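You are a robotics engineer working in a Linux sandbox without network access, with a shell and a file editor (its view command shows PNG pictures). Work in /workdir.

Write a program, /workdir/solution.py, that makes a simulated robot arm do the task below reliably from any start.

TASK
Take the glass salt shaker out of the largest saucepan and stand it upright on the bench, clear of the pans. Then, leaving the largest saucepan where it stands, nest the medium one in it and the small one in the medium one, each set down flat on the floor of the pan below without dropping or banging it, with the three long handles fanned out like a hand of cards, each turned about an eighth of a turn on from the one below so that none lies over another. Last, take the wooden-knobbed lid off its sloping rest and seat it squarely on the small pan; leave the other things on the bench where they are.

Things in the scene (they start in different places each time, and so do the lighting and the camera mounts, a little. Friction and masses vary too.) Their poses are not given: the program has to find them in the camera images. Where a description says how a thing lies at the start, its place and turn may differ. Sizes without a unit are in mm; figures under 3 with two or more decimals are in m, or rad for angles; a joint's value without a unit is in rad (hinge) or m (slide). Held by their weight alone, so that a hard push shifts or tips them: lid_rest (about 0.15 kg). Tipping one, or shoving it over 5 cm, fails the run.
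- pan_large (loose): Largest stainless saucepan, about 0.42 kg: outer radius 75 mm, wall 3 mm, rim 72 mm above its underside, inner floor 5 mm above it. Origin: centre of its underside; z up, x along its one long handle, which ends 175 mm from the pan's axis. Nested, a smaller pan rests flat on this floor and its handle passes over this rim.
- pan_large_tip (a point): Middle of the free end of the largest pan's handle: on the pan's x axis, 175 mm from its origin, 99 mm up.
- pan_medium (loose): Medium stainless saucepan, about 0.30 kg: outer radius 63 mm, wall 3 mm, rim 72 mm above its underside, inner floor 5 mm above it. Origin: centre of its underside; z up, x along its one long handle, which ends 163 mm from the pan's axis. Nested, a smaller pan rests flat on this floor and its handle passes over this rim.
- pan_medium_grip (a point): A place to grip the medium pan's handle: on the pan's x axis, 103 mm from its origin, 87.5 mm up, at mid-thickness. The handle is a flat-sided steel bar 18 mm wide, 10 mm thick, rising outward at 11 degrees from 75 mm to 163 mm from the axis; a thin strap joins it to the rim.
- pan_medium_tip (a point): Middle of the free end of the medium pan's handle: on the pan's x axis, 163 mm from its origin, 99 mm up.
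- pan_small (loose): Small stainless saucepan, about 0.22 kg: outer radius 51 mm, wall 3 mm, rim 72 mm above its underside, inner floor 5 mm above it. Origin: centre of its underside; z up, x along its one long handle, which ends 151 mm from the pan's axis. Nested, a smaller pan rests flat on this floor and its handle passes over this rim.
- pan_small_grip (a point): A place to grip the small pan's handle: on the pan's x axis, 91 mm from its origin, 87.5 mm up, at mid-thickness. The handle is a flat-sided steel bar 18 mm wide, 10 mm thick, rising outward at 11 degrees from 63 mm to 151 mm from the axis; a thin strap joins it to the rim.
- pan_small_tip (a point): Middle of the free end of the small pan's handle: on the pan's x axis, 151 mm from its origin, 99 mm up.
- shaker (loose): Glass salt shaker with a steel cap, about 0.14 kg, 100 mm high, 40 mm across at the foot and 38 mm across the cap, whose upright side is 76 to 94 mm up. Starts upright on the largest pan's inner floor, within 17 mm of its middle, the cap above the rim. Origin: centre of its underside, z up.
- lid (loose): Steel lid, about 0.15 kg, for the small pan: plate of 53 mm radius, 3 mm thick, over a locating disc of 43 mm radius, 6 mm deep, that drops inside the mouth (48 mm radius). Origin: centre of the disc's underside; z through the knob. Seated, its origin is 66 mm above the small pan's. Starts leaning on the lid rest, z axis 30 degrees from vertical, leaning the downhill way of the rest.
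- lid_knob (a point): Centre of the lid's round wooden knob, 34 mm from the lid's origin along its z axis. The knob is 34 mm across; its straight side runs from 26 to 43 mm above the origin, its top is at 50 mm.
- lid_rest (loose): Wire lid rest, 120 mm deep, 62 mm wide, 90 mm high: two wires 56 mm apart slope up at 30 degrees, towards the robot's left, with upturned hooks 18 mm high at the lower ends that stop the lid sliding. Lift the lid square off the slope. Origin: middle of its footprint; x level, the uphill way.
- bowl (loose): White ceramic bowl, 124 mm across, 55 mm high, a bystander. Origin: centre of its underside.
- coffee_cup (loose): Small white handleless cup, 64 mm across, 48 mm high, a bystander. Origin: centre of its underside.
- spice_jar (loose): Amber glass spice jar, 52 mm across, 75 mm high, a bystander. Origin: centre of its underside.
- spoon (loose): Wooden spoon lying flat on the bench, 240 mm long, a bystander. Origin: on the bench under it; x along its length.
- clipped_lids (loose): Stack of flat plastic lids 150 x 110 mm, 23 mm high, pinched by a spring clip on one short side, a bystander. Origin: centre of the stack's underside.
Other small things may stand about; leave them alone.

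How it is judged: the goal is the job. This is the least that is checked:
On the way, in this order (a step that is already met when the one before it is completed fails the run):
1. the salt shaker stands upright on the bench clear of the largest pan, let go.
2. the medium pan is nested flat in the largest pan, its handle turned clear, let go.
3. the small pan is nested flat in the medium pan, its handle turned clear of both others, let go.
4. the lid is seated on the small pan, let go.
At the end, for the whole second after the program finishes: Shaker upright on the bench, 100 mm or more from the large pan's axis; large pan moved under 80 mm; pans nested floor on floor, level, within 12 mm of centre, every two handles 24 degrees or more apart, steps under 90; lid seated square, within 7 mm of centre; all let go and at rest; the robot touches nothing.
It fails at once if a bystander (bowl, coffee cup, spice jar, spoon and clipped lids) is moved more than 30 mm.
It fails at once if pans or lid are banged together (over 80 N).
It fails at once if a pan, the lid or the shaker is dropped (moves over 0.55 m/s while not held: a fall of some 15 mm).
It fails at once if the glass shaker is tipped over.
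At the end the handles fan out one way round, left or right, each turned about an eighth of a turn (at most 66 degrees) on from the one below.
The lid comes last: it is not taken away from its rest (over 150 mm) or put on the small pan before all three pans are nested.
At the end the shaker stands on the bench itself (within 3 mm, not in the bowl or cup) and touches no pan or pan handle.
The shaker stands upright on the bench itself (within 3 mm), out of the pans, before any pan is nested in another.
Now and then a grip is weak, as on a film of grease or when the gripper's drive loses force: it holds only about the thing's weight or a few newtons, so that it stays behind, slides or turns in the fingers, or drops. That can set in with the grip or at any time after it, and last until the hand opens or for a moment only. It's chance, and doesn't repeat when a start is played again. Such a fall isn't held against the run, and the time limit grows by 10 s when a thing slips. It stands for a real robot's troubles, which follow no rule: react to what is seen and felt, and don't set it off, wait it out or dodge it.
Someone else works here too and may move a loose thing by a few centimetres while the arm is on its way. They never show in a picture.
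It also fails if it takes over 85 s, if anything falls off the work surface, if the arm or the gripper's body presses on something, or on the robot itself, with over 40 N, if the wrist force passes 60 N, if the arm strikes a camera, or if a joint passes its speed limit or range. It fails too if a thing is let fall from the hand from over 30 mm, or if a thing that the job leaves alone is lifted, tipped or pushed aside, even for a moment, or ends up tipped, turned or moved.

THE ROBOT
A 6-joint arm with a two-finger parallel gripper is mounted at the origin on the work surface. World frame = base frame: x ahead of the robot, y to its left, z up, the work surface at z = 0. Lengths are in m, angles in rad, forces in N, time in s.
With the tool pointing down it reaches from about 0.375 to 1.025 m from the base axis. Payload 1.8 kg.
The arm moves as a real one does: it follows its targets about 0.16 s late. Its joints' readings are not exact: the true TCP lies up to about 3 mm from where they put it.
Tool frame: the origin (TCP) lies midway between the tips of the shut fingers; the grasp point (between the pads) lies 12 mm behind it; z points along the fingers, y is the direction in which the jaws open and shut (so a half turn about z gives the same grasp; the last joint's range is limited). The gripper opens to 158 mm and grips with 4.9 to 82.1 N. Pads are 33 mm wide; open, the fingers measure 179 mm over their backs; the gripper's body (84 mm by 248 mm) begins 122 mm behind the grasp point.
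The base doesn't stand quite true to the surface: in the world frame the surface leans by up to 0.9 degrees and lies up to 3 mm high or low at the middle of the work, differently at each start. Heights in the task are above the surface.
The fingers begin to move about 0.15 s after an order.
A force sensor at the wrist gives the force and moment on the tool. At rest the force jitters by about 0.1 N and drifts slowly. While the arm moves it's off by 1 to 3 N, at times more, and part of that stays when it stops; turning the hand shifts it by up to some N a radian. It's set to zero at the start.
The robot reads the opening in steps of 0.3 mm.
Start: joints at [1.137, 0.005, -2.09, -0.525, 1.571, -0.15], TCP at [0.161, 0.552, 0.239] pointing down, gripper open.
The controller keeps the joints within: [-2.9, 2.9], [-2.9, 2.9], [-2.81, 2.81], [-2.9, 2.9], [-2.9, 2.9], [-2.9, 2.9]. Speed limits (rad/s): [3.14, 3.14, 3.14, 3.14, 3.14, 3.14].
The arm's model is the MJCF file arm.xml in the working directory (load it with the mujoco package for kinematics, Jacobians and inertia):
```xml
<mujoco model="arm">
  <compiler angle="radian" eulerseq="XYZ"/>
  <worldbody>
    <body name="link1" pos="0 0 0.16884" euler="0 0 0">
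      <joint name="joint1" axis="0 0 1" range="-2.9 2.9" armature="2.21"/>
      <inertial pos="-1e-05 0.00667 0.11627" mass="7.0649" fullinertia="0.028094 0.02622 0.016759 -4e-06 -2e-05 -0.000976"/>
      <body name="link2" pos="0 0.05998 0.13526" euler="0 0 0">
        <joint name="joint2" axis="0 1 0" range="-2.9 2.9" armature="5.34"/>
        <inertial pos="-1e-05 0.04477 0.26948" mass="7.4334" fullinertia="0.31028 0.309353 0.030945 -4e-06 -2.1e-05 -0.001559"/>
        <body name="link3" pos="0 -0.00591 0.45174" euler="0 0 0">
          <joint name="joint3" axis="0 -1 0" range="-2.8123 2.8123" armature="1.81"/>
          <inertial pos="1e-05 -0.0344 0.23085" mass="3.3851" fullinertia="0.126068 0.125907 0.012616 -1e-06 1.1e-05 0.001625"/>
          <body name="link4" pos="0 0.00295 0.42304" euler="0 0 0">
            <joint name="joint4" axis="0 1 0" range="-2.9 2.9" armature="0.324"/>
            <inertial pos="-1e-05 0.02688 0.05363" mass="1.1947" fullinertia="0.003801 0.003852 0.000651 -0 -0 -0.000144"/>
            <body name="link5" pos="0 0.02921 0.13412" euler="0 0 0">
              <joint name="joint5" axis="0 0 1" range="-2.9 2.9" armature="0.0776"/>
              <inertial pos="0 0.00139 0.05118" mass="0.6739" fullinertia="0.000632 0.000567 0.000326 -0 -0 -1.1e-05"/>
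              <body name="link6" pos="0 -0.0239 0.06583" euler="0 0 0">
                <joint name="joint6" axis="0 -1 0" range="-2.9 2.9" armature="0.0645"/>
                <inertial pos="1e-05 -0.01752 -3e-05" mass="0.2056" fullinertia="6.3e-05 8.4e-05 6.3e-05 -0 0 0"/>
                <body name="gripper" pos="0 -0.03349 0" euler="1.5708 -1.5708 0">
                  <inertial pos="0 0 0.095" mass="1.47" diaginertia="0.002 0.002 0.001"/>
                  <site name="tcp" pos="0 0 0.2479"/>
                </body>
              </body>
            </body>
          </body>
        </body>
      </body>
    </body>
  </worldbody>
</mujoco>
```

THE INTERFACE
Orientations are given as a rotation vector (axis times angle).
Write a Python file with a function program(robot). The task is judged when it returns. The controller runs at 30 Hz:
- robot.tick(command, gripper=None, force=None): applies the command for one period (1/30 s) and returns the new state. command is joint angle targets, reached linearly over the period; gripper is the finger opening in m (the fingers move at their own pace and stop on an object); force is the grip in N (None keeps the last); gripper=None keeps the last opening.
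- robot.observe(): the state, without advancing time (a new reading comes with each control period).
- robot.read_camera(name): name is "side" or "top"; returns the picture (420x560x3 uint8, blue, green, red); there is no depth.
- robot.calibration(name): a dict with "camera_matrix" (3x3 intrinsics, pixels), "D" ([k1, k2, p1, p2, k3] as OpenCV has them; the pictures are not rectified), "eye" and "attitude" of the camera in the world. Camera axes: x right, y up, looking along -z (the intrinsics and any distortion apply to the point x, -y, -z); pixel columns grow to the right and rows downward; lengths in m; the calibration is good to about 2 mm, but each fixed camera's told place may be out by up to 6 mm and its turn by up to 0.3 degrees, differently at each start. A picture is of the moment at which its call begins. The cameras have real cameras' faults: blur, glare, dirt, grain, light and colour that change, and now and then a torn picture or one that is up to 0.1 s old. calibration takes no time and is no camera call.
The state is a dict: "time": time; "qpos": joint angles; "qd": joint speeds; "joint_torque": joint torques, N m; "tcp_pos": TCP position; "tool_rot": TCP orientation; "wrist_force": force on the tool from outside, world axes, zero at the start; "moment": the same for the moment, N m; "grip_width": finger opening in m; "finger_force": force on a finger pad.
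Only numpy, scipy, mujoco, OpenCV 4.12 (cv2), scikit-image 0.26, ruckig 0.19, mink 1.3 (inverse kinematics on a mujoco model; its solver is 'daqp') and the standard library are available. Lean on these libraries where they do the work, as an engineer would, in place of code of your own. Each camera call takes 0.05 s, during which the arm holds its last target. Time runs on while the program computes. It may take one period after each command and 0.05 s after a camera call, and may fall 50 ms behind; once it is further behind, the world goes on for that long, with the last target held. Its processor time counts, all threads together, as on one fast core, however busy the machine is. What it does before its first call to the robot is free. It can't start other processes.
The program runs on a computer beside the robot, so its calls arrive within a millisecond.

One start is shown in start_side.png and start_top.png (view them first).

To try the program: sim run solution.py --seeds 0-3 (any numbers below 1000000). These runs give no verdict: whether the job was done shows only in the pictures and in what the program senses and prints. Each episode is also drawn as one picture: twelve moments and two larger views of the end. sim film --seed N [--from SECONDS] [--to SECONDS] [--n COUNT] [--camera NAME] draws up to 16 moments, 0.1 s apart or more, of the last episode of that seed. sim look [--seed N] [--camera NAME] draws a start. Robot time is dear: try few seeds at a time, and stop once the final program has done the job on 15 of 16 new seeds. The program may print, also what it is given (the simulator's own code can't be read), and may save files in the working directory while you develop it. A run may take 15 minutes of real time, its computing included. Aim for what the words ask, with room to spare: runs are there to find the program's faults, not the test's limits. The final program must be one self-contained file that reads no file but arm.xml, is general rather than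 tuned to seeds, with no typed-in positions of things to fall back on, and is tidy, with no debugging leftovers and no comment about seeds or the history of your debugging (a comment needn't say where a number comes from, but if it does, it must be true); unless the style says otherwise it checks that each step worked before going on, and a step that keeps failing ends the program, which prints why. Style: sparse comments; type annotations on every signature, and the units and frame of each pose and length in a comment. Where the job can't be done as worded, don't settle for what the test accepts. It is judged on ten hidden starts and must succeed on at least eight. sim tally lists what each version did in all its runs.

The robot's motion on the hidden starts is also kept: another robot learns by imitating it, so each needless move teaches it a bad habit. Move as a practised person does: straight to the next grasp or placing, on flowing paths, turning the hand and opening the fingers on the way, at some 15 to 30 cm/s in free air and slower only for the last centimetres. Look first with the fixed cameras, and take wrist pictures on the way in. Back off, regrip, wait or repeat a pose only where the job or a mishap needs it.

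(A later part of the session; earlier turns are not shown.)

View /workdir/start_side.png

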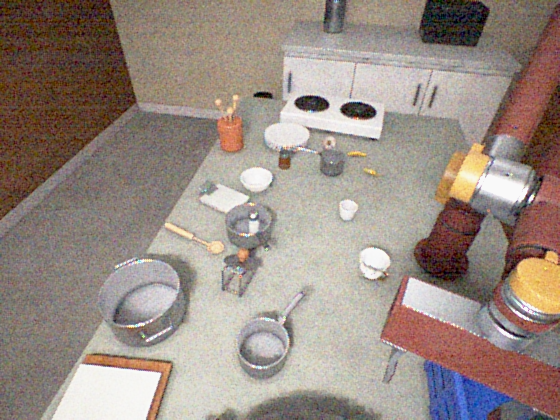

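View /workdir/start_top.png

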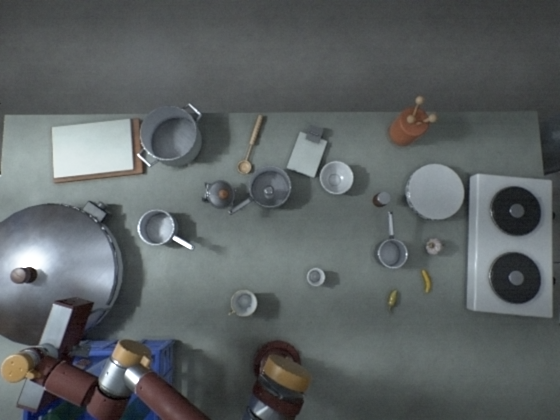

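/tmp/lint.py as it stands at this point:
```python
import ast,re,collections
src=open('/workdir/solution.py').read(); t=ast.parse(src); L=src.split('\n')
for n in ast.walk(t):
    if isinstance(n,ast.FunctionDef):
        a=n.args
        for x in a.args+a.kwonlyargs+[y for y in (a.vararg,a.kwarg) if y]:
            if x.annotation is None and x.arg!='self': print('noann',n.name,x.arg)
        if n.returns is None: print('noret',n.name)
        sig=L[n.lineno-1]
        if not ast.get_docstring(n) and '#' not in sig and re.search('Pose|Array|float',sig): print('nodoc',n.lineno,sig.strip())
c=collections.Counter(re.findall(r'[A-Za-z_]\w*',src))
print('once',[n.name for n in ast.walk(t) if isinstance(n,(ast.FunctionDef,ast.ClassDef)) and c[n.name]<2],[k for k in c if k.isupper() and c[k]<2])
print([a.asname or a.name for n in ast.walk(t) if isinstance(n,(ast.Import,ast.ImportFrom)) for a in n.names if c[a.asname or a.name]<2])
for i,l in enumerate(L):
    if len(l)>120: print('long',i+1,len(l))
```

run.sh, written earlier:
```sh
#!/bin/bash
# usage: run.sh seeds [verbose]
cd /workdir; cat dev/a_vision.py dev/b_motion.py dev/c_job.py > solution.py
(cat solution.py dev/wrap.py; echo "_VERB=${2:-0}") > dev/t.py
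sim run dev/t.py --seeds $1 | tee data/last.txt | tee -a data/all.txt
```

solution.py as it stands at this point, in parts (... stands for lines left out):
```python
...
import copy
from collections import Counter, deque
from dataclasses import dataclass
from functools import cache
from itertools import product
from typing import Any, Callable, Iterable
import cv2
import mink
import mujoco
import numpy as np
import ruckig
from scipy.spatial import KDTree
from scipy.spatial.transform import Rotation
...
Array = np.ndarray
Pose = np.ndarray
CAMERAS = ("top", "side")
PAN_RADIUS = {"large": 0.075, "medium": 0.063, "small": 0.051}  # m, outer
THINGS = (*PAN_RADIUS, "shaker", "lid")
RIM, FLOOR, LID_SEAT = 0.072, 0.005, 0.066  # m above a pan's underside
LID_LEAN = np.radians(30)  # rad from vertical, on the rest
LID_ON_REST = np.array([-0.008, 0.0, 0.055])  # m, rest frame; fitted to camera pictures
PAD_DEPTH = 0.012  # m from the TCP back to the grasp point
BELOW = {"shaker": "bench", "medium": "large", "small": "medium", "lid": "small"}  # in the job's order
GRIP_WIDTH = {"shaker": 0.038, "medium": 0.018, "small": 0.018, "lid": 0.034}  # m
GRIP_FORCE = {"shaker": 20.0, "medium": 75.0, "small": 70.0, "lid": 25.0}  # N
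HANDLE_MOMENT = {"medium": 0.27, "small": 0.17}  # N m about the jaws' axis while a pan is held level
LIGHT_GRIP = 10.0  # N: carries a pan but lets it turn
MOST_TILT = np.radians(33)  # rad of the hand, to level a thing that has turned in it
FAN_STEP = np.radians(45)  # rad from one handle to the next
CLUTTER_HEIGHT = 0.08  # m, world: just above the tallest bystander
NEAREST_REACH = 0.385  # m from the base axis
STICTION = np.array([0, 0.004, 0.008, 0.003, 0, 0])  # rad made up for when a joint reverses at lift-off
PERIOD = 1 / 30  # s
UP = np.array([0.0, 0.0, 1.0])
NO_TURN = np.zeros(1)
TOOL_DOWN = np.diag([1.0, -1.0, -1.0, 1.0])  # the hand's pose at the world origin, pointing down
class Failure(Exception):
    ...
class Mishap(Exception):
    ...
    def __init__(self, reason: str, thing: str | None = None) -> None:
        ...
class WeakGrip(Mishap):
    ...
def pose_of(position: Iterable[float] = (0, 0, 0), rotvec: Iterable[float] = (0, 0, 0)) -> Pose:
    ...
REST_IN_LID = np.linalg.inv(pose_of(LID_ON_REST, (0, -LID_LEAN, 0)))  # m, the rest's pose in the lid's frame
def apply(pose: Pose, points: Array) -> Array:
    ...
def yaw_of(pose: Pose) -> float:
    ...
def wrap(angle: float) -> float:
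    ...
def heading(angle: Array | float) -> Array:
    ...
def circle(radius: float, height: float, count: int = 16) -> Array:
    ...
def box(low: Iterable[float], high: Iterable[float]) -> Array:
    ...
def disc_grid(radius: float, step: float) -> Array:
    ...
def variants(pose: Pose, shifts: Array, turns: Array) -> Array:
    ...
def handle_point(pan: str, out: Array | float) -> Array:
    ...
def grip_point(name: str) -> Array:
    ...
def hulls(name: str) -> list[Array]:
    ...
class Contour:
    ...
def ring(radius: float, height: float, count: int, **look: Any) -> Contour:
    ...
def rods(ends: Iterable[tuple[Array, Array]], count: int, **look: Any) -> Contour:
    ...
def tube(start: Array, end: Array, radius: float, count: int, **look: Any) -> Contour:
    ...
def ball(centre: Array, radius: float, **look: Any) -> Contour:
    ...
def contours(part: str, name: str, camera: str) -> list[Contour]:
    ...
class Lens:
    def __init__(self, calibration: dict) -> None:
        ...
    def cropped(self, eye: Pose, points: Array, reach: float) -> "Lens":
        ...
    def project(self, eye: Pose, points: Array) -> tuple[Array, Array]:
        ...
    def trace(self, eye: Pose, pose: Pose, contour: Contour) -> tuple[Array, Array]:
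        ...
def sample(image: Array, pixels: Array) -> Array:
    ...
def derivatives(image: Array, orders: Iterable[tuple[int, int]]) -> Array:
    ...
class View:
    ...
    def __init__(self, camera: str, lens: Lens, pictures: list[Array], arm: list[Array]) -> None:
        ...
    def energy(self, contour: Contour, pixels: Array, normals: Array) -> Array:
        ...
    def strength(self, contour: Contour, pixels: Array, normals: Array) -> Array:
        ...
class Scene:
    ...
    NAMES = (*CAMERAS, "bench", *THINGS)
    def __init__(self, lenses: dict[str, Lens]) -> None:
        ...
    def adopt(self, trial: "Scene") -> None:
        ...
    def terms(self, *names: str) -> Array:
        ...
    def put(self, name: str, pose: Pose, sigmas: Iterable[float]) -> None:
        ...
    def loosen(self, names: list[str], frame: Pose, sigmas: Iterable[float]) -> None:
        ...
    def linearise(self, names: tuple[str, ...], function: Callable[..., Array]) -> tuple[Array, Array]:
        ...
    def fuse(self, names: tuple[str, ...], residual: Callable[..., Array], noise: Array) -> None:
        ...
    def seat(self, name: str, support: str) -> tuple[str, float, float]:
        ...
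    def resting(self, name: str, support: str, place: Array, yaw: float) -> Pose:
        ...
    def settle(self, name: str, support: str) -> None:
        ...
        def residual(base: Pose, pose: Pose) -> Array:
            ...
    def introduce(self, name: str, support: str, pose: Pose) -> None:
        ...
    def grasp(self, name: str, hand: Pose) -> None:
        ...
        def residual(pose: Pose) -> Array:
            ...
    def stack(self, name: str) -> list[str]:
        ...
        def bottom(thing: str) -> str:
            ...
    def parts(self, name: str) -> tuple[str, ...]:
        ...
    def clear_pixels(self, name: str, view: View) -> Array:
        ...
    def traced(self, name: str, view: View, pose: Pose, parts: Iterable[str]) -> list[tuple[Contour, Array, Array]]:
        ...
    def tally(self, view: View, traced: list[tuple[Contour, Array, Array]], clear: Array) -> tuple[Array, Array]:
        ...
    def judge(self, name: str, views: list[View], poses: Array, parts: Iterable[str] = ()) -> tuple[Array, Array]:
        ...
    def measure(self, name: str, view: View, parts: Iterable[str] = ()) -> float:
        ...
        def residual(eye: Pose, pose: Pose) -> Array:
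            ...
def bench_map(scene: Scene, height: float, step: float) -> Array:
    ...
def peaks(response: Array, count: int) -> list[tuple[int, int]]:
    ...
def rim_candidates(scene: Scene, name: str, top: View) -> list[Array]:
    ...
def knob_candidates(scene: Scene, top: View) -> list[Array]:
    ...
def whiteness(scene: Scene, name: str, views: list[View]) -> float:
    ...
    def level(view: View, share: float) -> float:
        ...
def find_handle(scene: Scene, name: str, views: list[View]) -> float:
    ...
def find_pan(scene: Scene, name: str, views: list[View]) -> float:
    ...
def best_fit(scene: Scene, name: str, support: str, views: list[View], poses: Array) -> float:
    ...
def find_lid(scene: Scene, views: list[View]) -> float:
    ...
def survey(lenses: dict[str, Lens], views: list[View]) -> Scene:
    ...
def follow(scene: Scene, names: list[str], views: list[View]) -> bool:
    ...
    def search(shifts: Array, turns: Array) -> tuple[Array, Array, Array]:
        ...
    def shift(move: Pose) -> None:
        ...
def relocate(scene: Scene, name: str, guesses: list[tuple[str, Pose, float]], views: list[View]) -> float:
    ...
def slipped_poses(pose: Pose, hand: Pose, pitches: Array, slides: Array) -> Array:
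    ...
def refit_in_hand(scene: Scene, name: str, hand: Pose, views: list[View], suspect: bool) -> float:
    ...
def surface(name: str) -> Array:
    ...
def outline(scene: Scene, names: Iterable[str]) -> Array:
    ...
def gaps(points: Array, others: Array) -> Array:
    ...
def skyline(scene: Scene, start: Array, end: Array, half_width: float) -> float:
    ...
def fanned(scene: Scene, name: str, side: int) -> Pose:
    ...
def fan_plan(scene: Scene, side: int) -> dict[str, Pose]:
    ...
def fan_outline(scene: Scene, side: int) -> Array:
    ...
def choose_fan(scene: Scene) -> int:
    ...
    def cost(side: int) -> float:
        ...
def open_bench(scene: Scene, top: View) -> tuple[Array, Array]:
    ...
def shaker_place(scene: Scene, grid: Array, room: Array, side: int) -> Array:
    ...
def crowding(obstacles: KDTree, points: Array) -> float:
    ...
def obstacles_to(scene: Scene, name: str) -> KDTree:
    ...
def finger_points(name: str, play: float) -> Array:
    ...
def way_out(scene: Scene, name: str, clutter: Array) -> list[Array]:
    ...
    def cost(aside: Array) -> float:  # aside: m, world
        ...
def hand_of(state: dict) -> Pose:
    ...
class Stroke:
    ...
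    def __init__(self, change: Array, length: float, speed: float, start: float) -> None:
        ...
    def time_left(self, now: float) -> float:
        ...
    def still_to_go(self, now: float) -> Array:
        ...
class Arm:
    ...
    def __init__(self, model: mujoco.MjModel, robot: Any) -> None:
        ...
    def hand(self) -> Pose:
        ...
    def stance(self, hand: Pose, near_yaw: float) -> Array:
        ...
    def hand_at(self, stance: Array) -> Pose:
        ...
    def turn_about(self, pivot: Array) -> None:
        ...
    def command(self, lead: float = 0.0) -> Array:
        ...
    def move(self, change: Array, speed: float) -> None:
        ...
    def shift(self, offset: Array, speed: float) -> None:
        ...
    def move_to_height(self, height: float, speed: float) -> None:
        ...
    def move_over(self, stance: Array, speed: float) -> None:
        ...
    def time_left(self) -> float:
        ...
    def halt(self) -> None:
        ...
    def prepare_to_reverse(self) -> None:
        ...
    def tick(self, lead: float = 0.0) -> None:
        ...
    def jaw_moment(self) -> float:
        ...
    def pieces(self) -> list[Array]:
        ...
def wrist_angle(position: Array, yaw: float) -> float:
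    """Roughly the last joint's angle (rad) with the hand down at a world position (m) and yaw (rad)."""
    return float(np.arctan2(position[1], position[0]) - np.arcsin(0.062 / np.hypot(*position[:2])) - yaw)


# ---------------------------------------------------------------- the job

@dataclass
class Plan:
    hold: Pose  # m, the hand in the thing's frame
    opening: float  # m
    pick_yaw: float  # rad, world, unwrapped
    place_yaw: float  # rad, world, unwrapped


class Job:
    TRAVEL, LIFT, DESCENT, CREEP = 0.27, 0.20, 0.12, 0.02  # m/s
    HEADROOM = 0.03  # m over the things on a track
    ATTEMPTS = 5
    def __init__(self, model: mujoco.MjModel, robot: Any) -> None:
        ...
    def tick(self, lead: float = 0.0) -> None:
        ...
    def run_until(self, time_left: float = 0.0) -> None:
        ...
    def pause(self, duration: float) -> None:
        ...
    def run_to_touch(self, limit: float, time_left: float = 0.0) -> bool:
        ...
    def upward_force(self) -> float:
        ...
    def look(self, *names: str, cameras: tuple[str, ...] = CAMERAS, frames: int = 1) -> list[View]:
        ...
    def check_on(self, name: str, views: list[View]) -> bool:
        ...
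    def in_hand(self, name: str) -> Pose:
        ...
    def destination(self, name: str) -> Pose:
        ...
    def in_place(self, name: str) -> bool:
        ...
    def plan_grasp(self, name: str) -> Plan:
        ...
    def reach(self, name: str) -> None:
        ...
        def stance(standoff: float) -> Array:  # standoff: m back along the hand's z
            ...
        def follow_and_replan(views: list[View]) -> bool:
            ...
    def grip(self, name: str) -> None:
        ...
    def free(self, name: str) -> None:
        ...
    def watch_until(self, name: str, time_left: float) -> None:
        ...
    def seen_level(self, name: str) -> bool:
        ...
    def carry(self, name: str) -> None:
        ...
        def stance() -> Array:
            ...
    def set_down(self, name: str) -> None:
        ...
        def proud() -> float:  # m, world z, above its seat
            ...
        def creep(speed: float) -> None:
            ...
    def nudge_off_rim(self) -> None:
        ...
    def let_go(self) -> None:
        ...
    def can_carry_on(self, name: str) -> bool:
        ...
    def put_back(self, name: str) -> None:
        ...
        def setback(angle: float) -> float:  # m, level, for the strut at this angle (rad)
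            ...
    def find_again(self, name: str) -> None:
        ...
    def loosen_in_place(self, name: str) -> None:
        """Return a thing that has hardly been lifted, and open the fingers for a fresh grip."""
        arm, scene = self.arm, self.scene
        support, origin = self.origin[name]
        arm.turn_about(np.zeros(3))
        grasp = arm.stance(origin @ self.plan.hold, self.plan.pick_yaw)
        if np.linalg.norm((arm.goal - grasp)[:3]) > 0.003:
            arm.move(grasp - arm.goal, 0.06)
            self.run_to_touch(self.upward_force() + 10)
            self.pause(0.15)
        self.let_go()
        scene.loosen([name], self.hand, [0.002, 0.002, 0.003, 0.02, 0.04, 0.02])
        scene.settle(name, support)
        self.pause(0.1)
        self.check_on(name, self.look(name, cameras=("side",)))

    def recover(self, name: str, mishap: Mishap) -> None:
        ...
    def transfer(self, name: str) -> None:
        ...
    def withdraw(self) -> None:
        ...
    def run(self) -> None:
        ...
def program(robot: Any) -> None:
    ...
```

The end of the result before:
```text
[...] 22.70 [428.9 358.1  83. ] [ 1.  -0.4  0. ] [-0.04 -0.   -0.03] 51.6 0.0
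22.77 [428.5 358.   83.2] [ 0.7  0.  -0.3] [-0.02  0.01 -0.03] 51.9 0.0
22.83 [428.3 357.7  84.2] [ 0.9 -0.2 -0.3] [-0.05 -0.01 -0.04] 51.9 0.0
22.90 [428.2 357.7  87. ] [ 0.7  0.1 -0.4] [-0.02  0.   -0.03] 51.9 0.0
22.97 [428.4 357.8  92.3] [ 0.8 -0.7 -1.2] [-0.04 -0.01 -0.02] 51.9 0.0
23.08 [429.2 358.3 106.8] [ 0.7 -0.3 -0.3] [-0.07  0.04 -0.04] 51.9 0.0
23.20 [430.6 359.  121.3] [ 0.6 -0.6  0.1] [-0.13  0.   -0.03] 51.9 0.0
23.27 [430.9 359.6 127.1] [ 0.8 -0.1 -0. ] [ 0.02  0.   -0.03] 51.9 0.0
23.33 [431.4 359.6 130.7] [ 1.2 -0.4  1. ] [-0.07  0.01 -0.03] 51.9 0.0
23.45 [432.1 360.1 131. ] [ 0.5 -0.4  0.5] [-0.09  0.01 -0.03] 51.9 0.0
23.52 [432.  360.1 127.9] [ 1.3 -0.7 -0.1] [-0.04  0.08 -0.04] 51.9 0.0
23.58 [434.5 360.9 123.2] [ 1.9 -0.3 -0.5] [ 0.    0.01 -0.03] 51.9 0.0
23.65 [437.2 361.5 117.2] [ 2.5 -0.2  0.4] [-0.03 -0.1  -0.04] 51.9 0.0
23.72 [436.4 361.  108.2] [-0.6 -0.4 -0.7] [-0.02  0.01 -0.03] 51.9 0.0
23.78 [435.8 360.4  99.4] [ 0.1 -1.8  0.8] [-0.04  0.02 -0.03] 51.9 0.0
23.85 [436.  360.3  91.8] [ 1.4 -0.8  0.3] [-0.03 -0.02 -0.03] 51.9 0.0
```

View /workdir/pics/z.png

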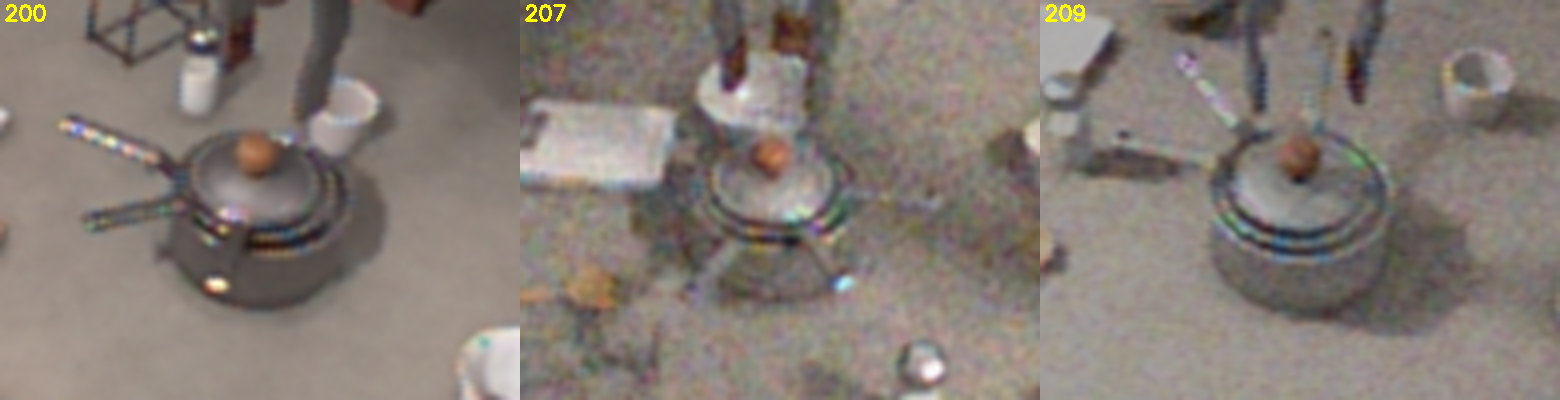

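```bash
cd /workdir && sed -i 's/    ATTEMPTS = 5/    ATTEMPTS = 7/; s/\[0.002, 0.002, 0.003, 0.02, 0.04, 0.02\]/[0.003, 0.002, 0.008, 0.02, 0.06, 0.02]/' dev/c_job.py && cat dev/a_vision.py dev/b_motion.py dev/c_job.py > solution.py && python /tmp/lint.py | grep -v nodoc; sed -n '/moving the arm/,/def wrist_angle/p' solution.py | sed -n 1,125p; md5sum solution.py; sim run solution.py --seeds 300-303 | tee data/final.txt
```

```text
once ['program'] ['TCP', 'D', 'CV_32FC1', 'COLOR_BGR2GRAY', 'DIST_L2', 'SE3']
[]
# ---------------------------------------------------------------- moving the arm

def hand_of(state: dict) -> Pose:
    """The hand's pose (m, world): the tool frame moved back to the grasp point."""
    return pose_of(state["tcp_pos"], state["tool_rot"]) @ pose_of(-PAD_DEPTH * UP)


class Stroke:
    """A jerk-limited change of stance, along a path of some length (m). Strokes overlap and add up."""

    def __init__(self, change: Array, length: float, speed: float, start: float) -> None:
        self.change, self.length, self.start = change, max(length, 1e-6), start
        request, self.profile = ruckig.InputParameter(1), ruckig.Trajectory(1)
        request.current_position, request.target_position = [0.0], [self.length]
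        request.max_velocity, request.max_acceleration, request.max_jerk = [speed], [0.8], [4.0]
        ruckig.Ruckig(1).calculate(request, self.profile)

    def time_left(self, now: float) -> float:
        return self.start + self.profile.duration - now

    def still_to_go(self, now: float) -> Array:
        elapsed = min(max(now - self.start, 0.0), self.profile.duration)
        return self.change * (1 - self.profile.at_time(elapsed)[0][0] / self.length)


class Arm:
    """Steers the hand.

    A stance is the world position (m) of a pivot fixed in the hand, then the hand's yaw and its
    tilts about the world's x and y (rad).
    """

    def __init__(self, model: mujoco.MjModel, robot: Any) -> None:
        self.robot, self.state = robot, robot.observe()
        self.ordered = mink.Configuration(model, np.array(self.state["qpos"]))
        self.actual = mujoco.MjData(model)
        self.task = mink.FrameTask("tcp", "site", position_cost=1.0, orientation_cost=0.5)
        self.limits = [mink.ConfigurationLimit(model, min_distance_from_limits=0.015)]
        self.pivot = np.zeros(3)  # m, hand frame
        self.strokes: list[Stroke] = []
        self.clock = 0.0  # s
        self.bearing = np.zeros(6)  # -1..1: the way each joint last moved
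        self.boost = np.zeros(6)  # rad, added to a joint's target while it moves that way
        self.goal = self.stance(self.hand, yaw_of(self.hand))
        self.history = deque([self.state], maxlen=12)
        self.opening, self.force = float(self.state["grip_width"]), 20.0

    @property
    def hand(self) -> Pose:
        return hand_of(self.state)

    def stance(self, hand: Pose, near_yaw: float) -> Array:
        """The stance for a hand pose (m, world), its yaw unwrapped to near a given one (rad)."""
        tilt = Rotation.align_vectors(-hand[:3, 2], UP)[0].as_rotvec()
        yaw = near_yaw + wrap(yaw_of(pose_of(rotvec=-tilt) @ hand) - near_yaw)
        return np.r_[apply(hand, self.pivot)[0], yaw, tilt[:2]]

    def hand_at(self, stance: Array) -> Pose:
        return (pose_of(stance[:3], (*stance[4:], 0)) @ pose_of(rotvec=stance[3] * UP)
                @ TOOL_DOWN @ pose_of(-self.pivot))

    def turn_about(self, pivot: Array) -> None:
        """Choose the pivot (m, hand frame) that the following strokes move in straight lines."""
        self.goal[:3] = apply(self.hand_at(self.goal), pivot)[0]
        self.pivot = pivot

    def command(self, lead: float = 0.0) -> Array:
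        return self.goal - sum(stroke.still_to_go(self.clock + lead) for stroke in self.strokes)

    def move(self, change: Array, speed: float) -> None:
        """Start a stroke, at a speed (m/s) that holds for the pivot and for the hand; a radian counts as 0.18 m."""
        track = [self.hand_at(self.goal + share * change)[:3, 3] for share in np.linspace(0, 1, 6)]
        length = max(np.linalg.norm(change[:3]), 5 * np.linalg.norm(np.diff(track, axis=0), axis=1).max(),
                     0.18 * np.linalg.norm(change[3:]))
        self.strokes.append(Stroke(change, length, speed, self.clock))
        self.goal = self.goal + change

    def shift(self, offset: Array, speed: float) -> None:
        """Move by a world offset (m)."""
        self.move(np.r_[offset, 0, 0, 0], speed)

    def move_to_height(self, height: float, speed: float) -> None:
        """Move the pivot to a world height (m)."""
        self.shift((height - self.goal[2]) * UP, speed)

    def move_over(self, stance: Array, speed: float) -> None:
        """Move to a stance, but for its height."""
        self.move((stance - self.goal) * (1, 1, 0, 1, 1, 1), speed)

    def time_left(self) -> float:
        return max((stroke.time_left(self.clock) for stroke in self.strokes), default=0.0)

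    def halt(self) -> None:
        """Drop the strokes and stay where the hand really is."""
        self.goal, self.strokes = self.stance(self.hand, self.command()[3]), []
        self.boost = np.zeros(6)

    def prepare_to_reverse(self) -> None:
        """Make the joints break away together, so that the hand does not swerve as it starts back."""
        self.boost = -STICTION * self.bearing

    def tick(self, lead: float = 0.0) -> None:
        late = self.robot.observe()["time"] - self.state["time"]
        self.clock += PERIOD + min(late, 0.05)
        self.strokes = [stroke for stroke in self.strokes if stroke.time_left(self.clock) > 0]
        before = self.ordered.q
        self.task.set_target(mink.SE3.from_matrix(self.hand_at(self.command(lead)) @ pose_of(PAD_DEPTH * UP)))
        for _ in range(2):
            step = mink.solve_ik(self.ordered, [self.task], 1.0, "daqp", damping=1e-6, limits=self.limits)
            self.ordered.integrate_inplace(step, 1.0)
        self.ordered.update(np.clip(self.ordered.q, before - 0.13, before + 0.13))
        moved = self.ordered.q - before
        self.bearing = np.clip(self.bearing + moved / 0.002, -1, 1)
        self.boost = 0.96 * self.boost
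        self.state = self.robot.tick(self.ordered.q + self.boost * (self.boost * moved > 0), self.opening, self.force)
        self.history.append(self.state)

    def jaw_moment(self) -> float:
        """The recent moment (N m) about the jaws' axis, less what accelerating the hand takes."""
        states, hand = list(self.history)[-8:], self.hand
        if len(states) < 8:
            return 0.0
        times = np.array([state["time"] for state in states])
        acceleration = 2 * np.polyfit(times - times[-1], [state["tcp_pos"] @ hand[:3, 0] for state in states], 2)[0]
        return float(np.mean([state["moment"] @ hand[:3, 1] for state in states[1:-1]]) + 0.25 * acceleration)
c8612e3544dfc5db204d34a8fbe323f1  solution.py
seed 300: ran (36.13 s, 0.37 s of it while the program computed)
  peaks (forces smoothed over 0.04 s; joint_speed as a share of its limit): {'wrist_N': 10.07, 'joint_speed': 0.69}; upsets: ['pan_medium was moved 15 mm at 9.6 s']
  printed:
    done
seed 301: ran (36.08 s, 0.59 s of it while the program computed)
  peaks (forces smoothed over 0.04 s; joint_speed as a share of its limit): {'wrist_N': 6.98, 'joint_speed': 0.57}; upsets: ['pan_medium was moved 23 mm at 4.4 s']
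  printed:
    done
seed 302: ran (35.02 s, 0.57 s of it while the program computed)
  peaks (forces smoothed over 0.04 s; joint_speed as a share of its limit): {'wrist_N': 7.85, 'joint_speed': 0.49}; upsets: ['pan_medium was moved 35 mm at 1.7 s']
  printed:
    done
seed 303: ran (33.22 s, 0.41 s of it while the program computed)
  peaks (forces smoothed over 0.04 s; joint_speed as a share of its limit): {'wrist_N': 11.18, 'joint_speed': 0.49}
  printed:
    done
seed 300 drawn, picture: /workdir/pics/film_92_300.png
seed 301 drawn, picture: /workdir/pics/film_92_301.png
seed 302 drawn, picture: /workdir/pics/film_92_302.png
seed 303 drawn, picture: /workdir/pics/film_92_303.png
4 run
```

View /workdir/pics/film_92_300.png

```bash
cd /workdir && sim run solution.py --seeds 304-307 | tee -a data/final.txt; python -c "
import cv2; print(cv2.imread('pics/film_92_300.png').shape)"
```

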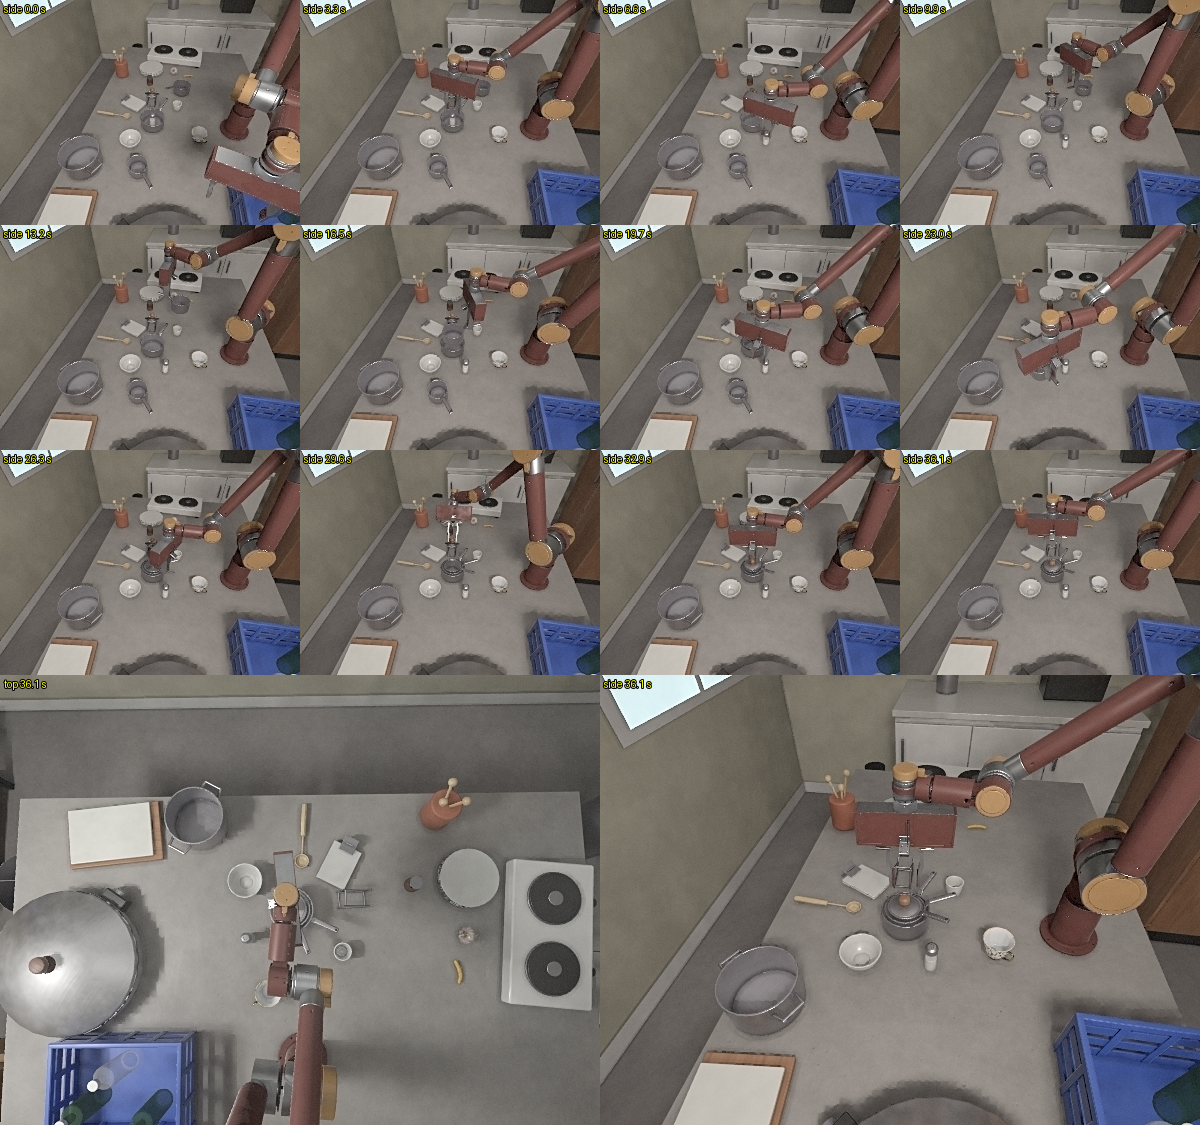

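```text
seed 304: ran (36.68 s, 0.79 s of it while the program computed)
  peaks (forces smoothed over 0.04 s; joint_speed as a share of its limit): {'wrist_N': 10.49, 'joint_speed': 0.62}
  printed:
    shaker: the grip went weak
    medium: the grip went weak
    done
seed 305: ran (50.87 s, 0.98 s of it while the program computed)
  peaks (forces smoothed over 0.04 s; joint_speed as a share of its limit): {'wrist_N': 11.72, 'joint_speed': 0.62}; upsets: ['pan_medium was moved 32 mm at 9.6 s']
  printed:
    medium: the fingers did not close on it squarely
    medium: the fingers did not close on it squarely
    medium: the grip went weak
    small: it met no support
    done
seed 306: ran (36.06 s, 0.51 s of it while the program computed)
  peaks (forces smoothed over 0.04 s; joint_speed as a share of its limit): {'wrist_N': 9.36, 'joint_speed': 0.39}; upsets: ['pan_medium was moved 31 mm at 1.6 s']
  printed:
    shaker: the grip went weak
    medium: the grip went weak
    done
seed 307: ran (34.63 s, 0.47 s of it while the program computed)
  peaks (forces smoothed over 0.04 s; joint_speed as a share of its limit): {'wrist_N': 9.1, 'joint_speed': 0.56}
  printed:
    done
seed 304 drawn, picture: /workdir/pics/film_96_304.png
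seed 305 drawn, picture: /workdir/pics/film_96_305.png
seed 306 drawn, picture: /workdir/pics/film_96_306.png
seed 307 drawn, picture: /workdir/pics/film_96_307.png
4 run
(1125, 1200, 3)
```

```bash
cd /workdir && sim film --seed 305 --from 8 --to 23 --n 16; cp $(ls -t pics/part_*.png | head -1) pics/z3.png; sim film --seed 305 --from 31 --to 44 --n 16; cp $(ls -t pics/part_*.png | head -1) pics/z4.png; dev/run.sh 305 1 | cut -c1-150
```

View /workdir/pics/z3.png

View /workdir/pics/z4.png

```text
picture: /workdir/pics/part_3_305.png
picture: /workdir/pics/part_4_305.png
seed 305: ran (44.71 s, 1.19 s of it while the program computed)
  peaks (forces smoothed over 0.04 s; joint_speed as a share of its limit): {'wrist_N': 11.66, 'joint_speed': 0.62}; upsets: ['pan_medium was moved 32
  printed:
    medium: the fingers did not close on it squarely
    medium: the fingers did not close on it squarely
    done
    LOG 482537764976
      0.80 surveyed fan 1 {'large': (0.517, -0.07, -10), 'medium': (0.434, -0.425, 125), 'small': (0.5, 0.4, -148), 'shaker': (0.526, -0.072, 0), 'lid
      0.80 > reach shaker
      3.47    measure large bench top ev 1.40/2.65 d [ 0.1 -0.4 -0.3] [0. 0. 0.] cam [-0.1  0.   0.8]
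      3.47    measure large bench side ev 1.76/3.99 d [0.  0.4 0.3] [-0.1  0.1 -0. ] cam [-0.1 -0.6 -0.2]
      3.47   follow ['shaker', 'large'] True [-0.1  0.   0. ]  106 ms
      3.47    measure shaker large top ev 0.81/1.50 d [0.  0.9 0. ] [-0. -0.  0.] cam [-0.  -0.1  0.2]
      3.52    measure shaker large side ev 0.84/1.32 d [-0.3 -0.2  0. ] [-0. -0. -0.] cam [ 0.1  0.1 -0.1]
      3.52   follow ['shaker'] True [-0.2  0.7  0. ]  62 ms
      3.87    measure large bench side ev 1.67/3.82 d [-0.   0.5  0.2] [-0.  -0.  -0.1] cam [ 0.  -0.4 -0.1]
      3.87   follow ['shaker', 'large'] True [-0.   0.1  0.2]  73 ms
      3.87    measure shaker large side ev 1.84/3.00 d [-0.  -0.3  0.1] [-0.  0.  0.] cam [-0.   0.1 -0.1]
      3.87   follow ['shaker'] True [-0.  -0.3  0.1]  41 ms
      4.37 > grip shaker
      4.98    measure shaker hand side ev 0.94/1.37 d [-0.2 -0.4  0.2] [-0.   0.   0.1] cam [ 0.  -0.  -0.1]
      4.98 > carry shaker
      6.28 > set_down shaker
      7.78   settle shaker [-143.2   44.5    1.2] [ 0.2 -0. ]
      7.78 > let_go
      7.98 > reach medium
      9.95    measure shaker bench top ev 0.63/1.50 d [ 0.3  0.1 -0.1] [ 0. -0. -0.] cam [-0.6  0.1  0.4]
      9.95    measure shaker bench side ev 1.78/3.00 d [ 0.1 -0.2 -0.1] [-0.  0.  0.] cam [-0.5  0.4  0.4]
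      9.95   follow ['shaker'] True [ 0.4 -0.1 -0.2]  80 ms
      9.98    measure medium bench top ev 0.62/1.39 d [-0.8 -1.4 -0.2] [-0. -0. -0.] cam [0.  0.  0.2]
      9.98    measure medium bench side ev 0.62/1.32 d [ 1.7  0.3 -0. ] [-0.  0.  0.] cam [0.1 0.1 0. ]
      9.98   follow ['medium'] True [-11.1  28.8  -0.2] MOVED 140 ms
     10.73    measure medium bench side ev 0.69/3.59 d [0.4 0.4 0.1] [0.  0.  3.1] cam [ 0.  -0.1 -0. ]
     10.73   follow ['medium'] True [0.4 0.4 0.1]  36 ms
     11.23 > grip medium
     11.80 !! grip the fingers did not close on it squarely
     11.80 > recover medium
     11.80 > let_go
     12.00 > find_again medium
     13.53    measure medium bench top ev 0.21/0.43 d [-0.7 -1.   0. ] [-0.  0.  0.] cam [ 0.   0.  -0.1]
     13.53    measure medium bench side ev 1.74/3.64 d [0.4 0.8 0.3] [0.1 0.  0.4] cam [ 0.  -0.2  0.1]
     13.53    measure medium bench top ev 0.21/0.43 d [-0.7 -1.   0. ] [-0.  0.  0.] cam [ 0.   0.  -0.1]
     13.53    measure medium bench side ev 1.74/3.64 d [0.4 0.8 0.3] [0.1 0.  0.4] cam [ 0.  -0.2  0.1]
     13.61    measure medium bench top ev 0.21/0.43 d [-0.7 -1.   0. ] [-0.  0.  0.] cam [ 0.   0.  -0.1]
     13.61    measure medium bench side ev 1.74/3.64 d [0.4 0.8 0.3] [0.1 0.  0.4] cam [ 0.  -0.2  0.1]
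     13.61 !! relocate medium bench 1.95 [ 0.44  -0.398 -0.   ] -173
     13.61 > reach medium
     14.61    measure medium bench top ev 0.30/0.67 d [-1.  -0.6 -0.1] [-0.  0.  0.] cam [ 0.  0. -0.]
     14.61    measure medium bench side ev 1.48/3.61 d [1.1 0.6 0.1] [0.  0.  0.1] cam [ 0.1 -0.1  0.1]
     14.61   follow ['medium'] True [ 0.  -0.   0.1]  96 ms
     15.03    measure medium bench side ev 1.66/4.02 d [0.  0.5 0.2] [ 0.  0. -0.] cam [ 0.  -0.2  0. ]
     15.03   follow ['medium'] True [0.  0.5 0.2]  60 ms
     15.53 > grip medium
     16.09 !! grip the fingers did not close on it squarely
     16.09 > recover medium
     16.09 > let_go
     16.29 > find_again medium
     17.81    measure medium bench top ev 1.24/2.86 d [-0.1 -0.2  0. ] [ 0.  -0.   0.3] cam [-0. -0.  0.]
     17.81    measure medium bench side ev 1.81/4.20 d [-0.2  1.1  0.5] [ 0.1  0.1 -0.4] cam [-0.  -0.2  0.9]
     17.81    measure medium bench top ev 1.24/2.86 d [-0.1 -0.2  0. ] [ 0.  -0.   0.3] cam [-0. -0.  0.]
     17.81    measure medium bench side ev 1.81/4.20 d [-0.2  1.1  0.5] [ 0.1  0.1 -0.4] cam [-0.  -0.2  0.9]
     17.88    measure medium bench top ev 1.24/2.86 d [-0.1 -0.2  0. ] [ 0.  -0.   0.3] cam [-0. -0.  0.]
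     17.88    measure medium bench side ev 1.81/4.20 d [-0.2  1.1  0.5] [ 0.1  0.1 -0.4] cam [-0.  -0.2  0.9]
     17.88 !! relocate medium bench 3.05 [ 0.44  -0.398  0.001] 137
     17.88 > reach medium
     18.44    measure medium bench top ev 0.99/2.35 d [ 0.  -0.4 -0. ] [0.  0.  0.1] cam [-0.  0.  0.]
     18.44    measure medium bench side ev 1.71/4.20 d [-0.1  0.6  0.4] [ 0.1  0.1 -0.2] cam [-0.  -0.2  0.7]
     18.44   follow ['medium'] True [-0.   0.2  0.4]  94 ms
     18.86    measure medium bench side ev 1.47/3.72 d [0.3 0.4 0.2] [0. 0. 0.] cam [ 0.  -0.   0.2]
     18.86   follow ['medium'] True [0.3 0.4 0.2]  48 ms
     19.36 > grip medium
     19.98    measure medium hand side ev 1.07/2.25 d [ 1.  -0.5 -0.3] [0.  0.2 0.1] cam [-0.2 -0.8  0.3]
     19.98 > carry medium
     22.34    measure large bench top ev 0.15/0.24 d [0. 0. 0.] [0. 0. 0.] cam [0. 0. 0.]
     22.34    measure large bench side ev 1.81/4.02 d [-0.2  0.1  0.2] [-0.  0.  0.] cam [-0.1 -0.6 -0.3]
     22.34   follow ['large'] True [-0.2  0.1  0.2]  70 ms
     23.48    measure medium hand top ev 0.55/0.97 d [-2.5 -0.8 -0.5] [ 0.  -0.  -0.1] cam [ 0.8 -0.4  0.9]
     23.48    measure medium hand side ev 0.26/2.92 d [-2.2 -0.7 -1.5] [-0.1  0.1 -0.1] cam [ 0.4 -1.4  0.9]
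     23.48    measure medium hand top ev 0.60/1.00 d [-0.5  1.  -1.4] [ 0.  -0.5 -0.2] cam [ 0.2 -1.1  0.7]
     23.48    measure medium hand side ev 0.27/2.88 d [-0.1  0.2 -1.1] [-0.1 -0.6 -0.2] cam [ 0.2 -0.2 -0.1]
     23.48   refit medium False 0.81 [-4.7  1.5 -2. ] [-0.   0.1 -0.2] !!
     23.48    measure large bench top ev 0.13/0.27 d [0. 0. 0.] [0. 0. 0.] cam [0. 0. 0.]
     23.52    measure large bench side ev 1.11/2.49 d [-0.1  0.2  0.1] [ 0. -0. -0.] cam [ 0.  -0.3 -0.2]
     23.52   follow ['large'] True [-0.1  0.2  0.1]  109 ms
     24.09    measure medium hand top ev 0.54/0.98 d [-0.9 -0.1 -0.3] [ 0.  -0.  -0.1] cam [ 0.2 -0.1  0.5]
     24.09    measure medium hand side ev 0.14/2.96 d [ 0.8  0.7 -1.8] [-0.1 -0.7 -0.1] cam [ 0.1 -0.2  0.3]
     24.09    measure medium hand top ev 0.57/0.99 d [-0.2  0.2 -0.4] [ 0.  -0.1 -0. ] cam [ 0.  -0.2  0.2]
     24.09    measure medium hand side ev 0.27/2.93 d [ 0.5  0.2 -0.9] [-0.2 -0.3 -0.1] cam [ 0.  -0.1  0.2]
     24.09   refit medium False 0.68 [ 0.3  0.5 -2.1] [-0.1 -0.7 -0.2] 
     24.09    measure large bench top ev 0.14/0.57 d [ 0.1 -0.  -0. ] [-0.  0. -0.] cam [-0.  0.  0.]
     24.14    measure large bench side ev 1.07/2.45 d [-0.1  0.1  0.1] [ 0.  0. -0.] cam [ 0.  -0.3 -0.3]
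     24.14   follow ['large'] True [-0.1  0.1  0.1]  120 ms
     24.14 > set_down medium
     25.54   settle medium [1.1 0.  0.7] [ 0.2 -0. ]
     25.54 > let_go
     25.74 > reach small
     28.24    measure medium large top ev 1.92/3.00 d [ 0.3 -0.3 -0. ] [ 0. -0.  0.] cam [0.  0.1 0.1]
     28.24    measure medium large side ev 0.39/1.24 d [-0.1 -0.  -0. ] [-0.  0. -0.] cam [-0.   0.1  0.1]
     28.24   follow ['large', 'medium'] True [ 0.   0.2 -0.1]  102 ms
     28.27    measure small bench top ev 0.00/0.00 d [0. 0. 0.] [0. 0. 0.] cam [0. 0. 0.]
     28.27    measure small bench side ev 1.60/4.20 d [ 0.2 -0.5  0.5] [0.  0.  0.1] cam [ 0.2 -0.6 -0.8]
     28.27   follow ['small'] True [ 0.2 -0.5  0.5]  58 ms
     28.69    measure small bench side ev 1.56/3.45 d [ 0.1 -0.3  0.1] [-0.  0.  0.] cam [ 0.  -0.1 -0.1]
     28.69   follow ['small'] True [ 0.1 -0.3  0.1]  57 ms
     29.23 > grip small
     29.84    measure small hand side ev 1.60/3.25 d [ 0.5 -0.2  0.4] [ 0.   0.2 -0.1] cam [-0.5  1.3  0.4]
     29.84 > carry small
     32.31    measure medium large top ev 1.40/3.00 d [ 0.2 -0.1 -0. ] [0. 0. 0.] cam [-0.   0.1  0.1]
     32.31    measure medium large side ev 0.36/0.91 d [-0.  0. -0.] [-0.  0. -0.] cam [-0.  0.  0.]
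     32.31   follow ['large', 'medium'] True [-0.   0.  -0.1]  156 ms
     32.58 > seen_level small
     33.54    measure small hand top ev 0.93/1.43 d [ 0.2  1.3 -0.1] [ 0.  -0.1 -0. ] cam [-0.3 -0.5  0. ]
     33.54    measure small hand side ev -0.04/1.67 d [0. 0. 0.] [0. 0. 0.] cam [0. 0. 0.]
     33.54    measure small hand top ev 0.92/1.39 d [ 0.1  0.8 -0.3] [ 0.  -0.2 -0. ] cam [-0.1 -0.1  0.1]
     33.54    measure small hand side ev -0.02/1.71 d [0. 0. 0.] [0. 0. 0.] cam [0. 0. 0.]
     33.54   refit small False 0.89 [ 1.3  0.  -0.2] [ 0.  -0.1 -0. ] 
     33.59    measure medium large top ev 0.35/0.62 d [ 0.1  0.1 -0. ] [-0. -0. -0.] cam [-0.  -0.   0.1]
     33.59    measure medium large side ev 0.96/1.97 d [ 0.1  0.4 -0. ] [-0.  -0.1 -0.1] cam [ 0.1 -0.1 -0.1]
     33.59   follow ['large', 'medium'] True [-0. -0. -0.]  210 ms
     33.59 > set_down small
     35.12   settle small [ 0.7 -0.7 -2.1] [ 0.1 -0.1]
     35.12 > let_go
     35.33 > reach lid
     36.39    measure small medium top ev 1.06/1.37 d [ 0.4 -0.5 -0. ] [-0.   0.   0.1] cam [0.  0.1 0.1]
     36.39    measure small medium side ev 0.58/1.79 d [0.1 0.2 0.1] [ 0.  -0.1 -0.3] cam [-0.3 -0.1 -0.2]
     36.39   follow ['large', 'medium', 'small'] True [-0.1  0.3  0. ]  143 ms
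     36.42    measure lid rest top ev 0.97/2.80 d [ 0.2  0.1 -0.1] [ 0.1  0.  -0. ] cam [-0.1 -0.   0.1]
     36.42    measure lid rest side ev 1.31/3.50 d [-0.3 -0.1 -0.2] [ 0.  -0.1  0.2] cam [-0.1  0.3  0.5]
     36.42   follow ['lid'] True [-0.  -0.  -0.3]  119 ms
     36.84    measure lid rest side ev 1.31/3.50 d [-0.1 -0.1 -0.4] [-0.1 -0.2  0.3] cam [-0.1  0.4  0.8]
     36.84   follow ['lid'] True [-0.1 -0.1 -0.4]  66 ms
     37.48 > grip lid
     38.38 > carry lid
     39.81    measure small medium top ev 0.46/0.64 d [-0. -0. -0.] [ 0.  0. -0.] cam [-0.  0.  0.]
     39.81    measure small medium side ev 0.57/2.45 d [0.1 0.1 0. ] [ 0.  -0.  -0.1] cam [-0.2 -0.1 -0.1]
     39.81   follow ['large', 'medium', 'small'] True [-0.1  0.   0. ]  245 ms
     40.84    measure lid hand side ev 0.27/1.49 d [ 0.3 -0.5  0.5] [-0. -0.  0.] cam [-0.1 -0.2 -0.4]
     40.84    measure lid hand side ev 0.36/1.45 d [0.6 0.2 0.7] [-0.  -0.1 -0. ] cam [-0.2 -0.2 -0.2]
     40.84   refit lid False 0.27 [-0.4 -0.4  0.5] [-0. -0.  0.] 
     40.84    measure small medium side ev 0.36/1.87 d [ 0.1 -0.   0. ] [ 0. -0. -0.] cam [-0.  0. -0.]
     40.84   follow ['large', 'medium', 'small'] True [-0.   0.1  0. ]  112 ms
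     40.84 > set_down lid
     42.01   settle lid [-0.1 -0.6 -2.4] [ 0.1 -0. ]
     42.01 > let_go
     42.21 > withdraw
     43.31    measure lid small side ev 1.08/3.00 d [-0.1 -1.1 -0.3] [-0.1  0.1  0. ] cam [0.1 0.1 0.1]
     43.31   follow ['lid'] True [-0.1 -1.1 -0.3]  46 ms
     43.31 end
seed 305 drawn, picture: /workdir/pics/film_97_305.png
1 run
```

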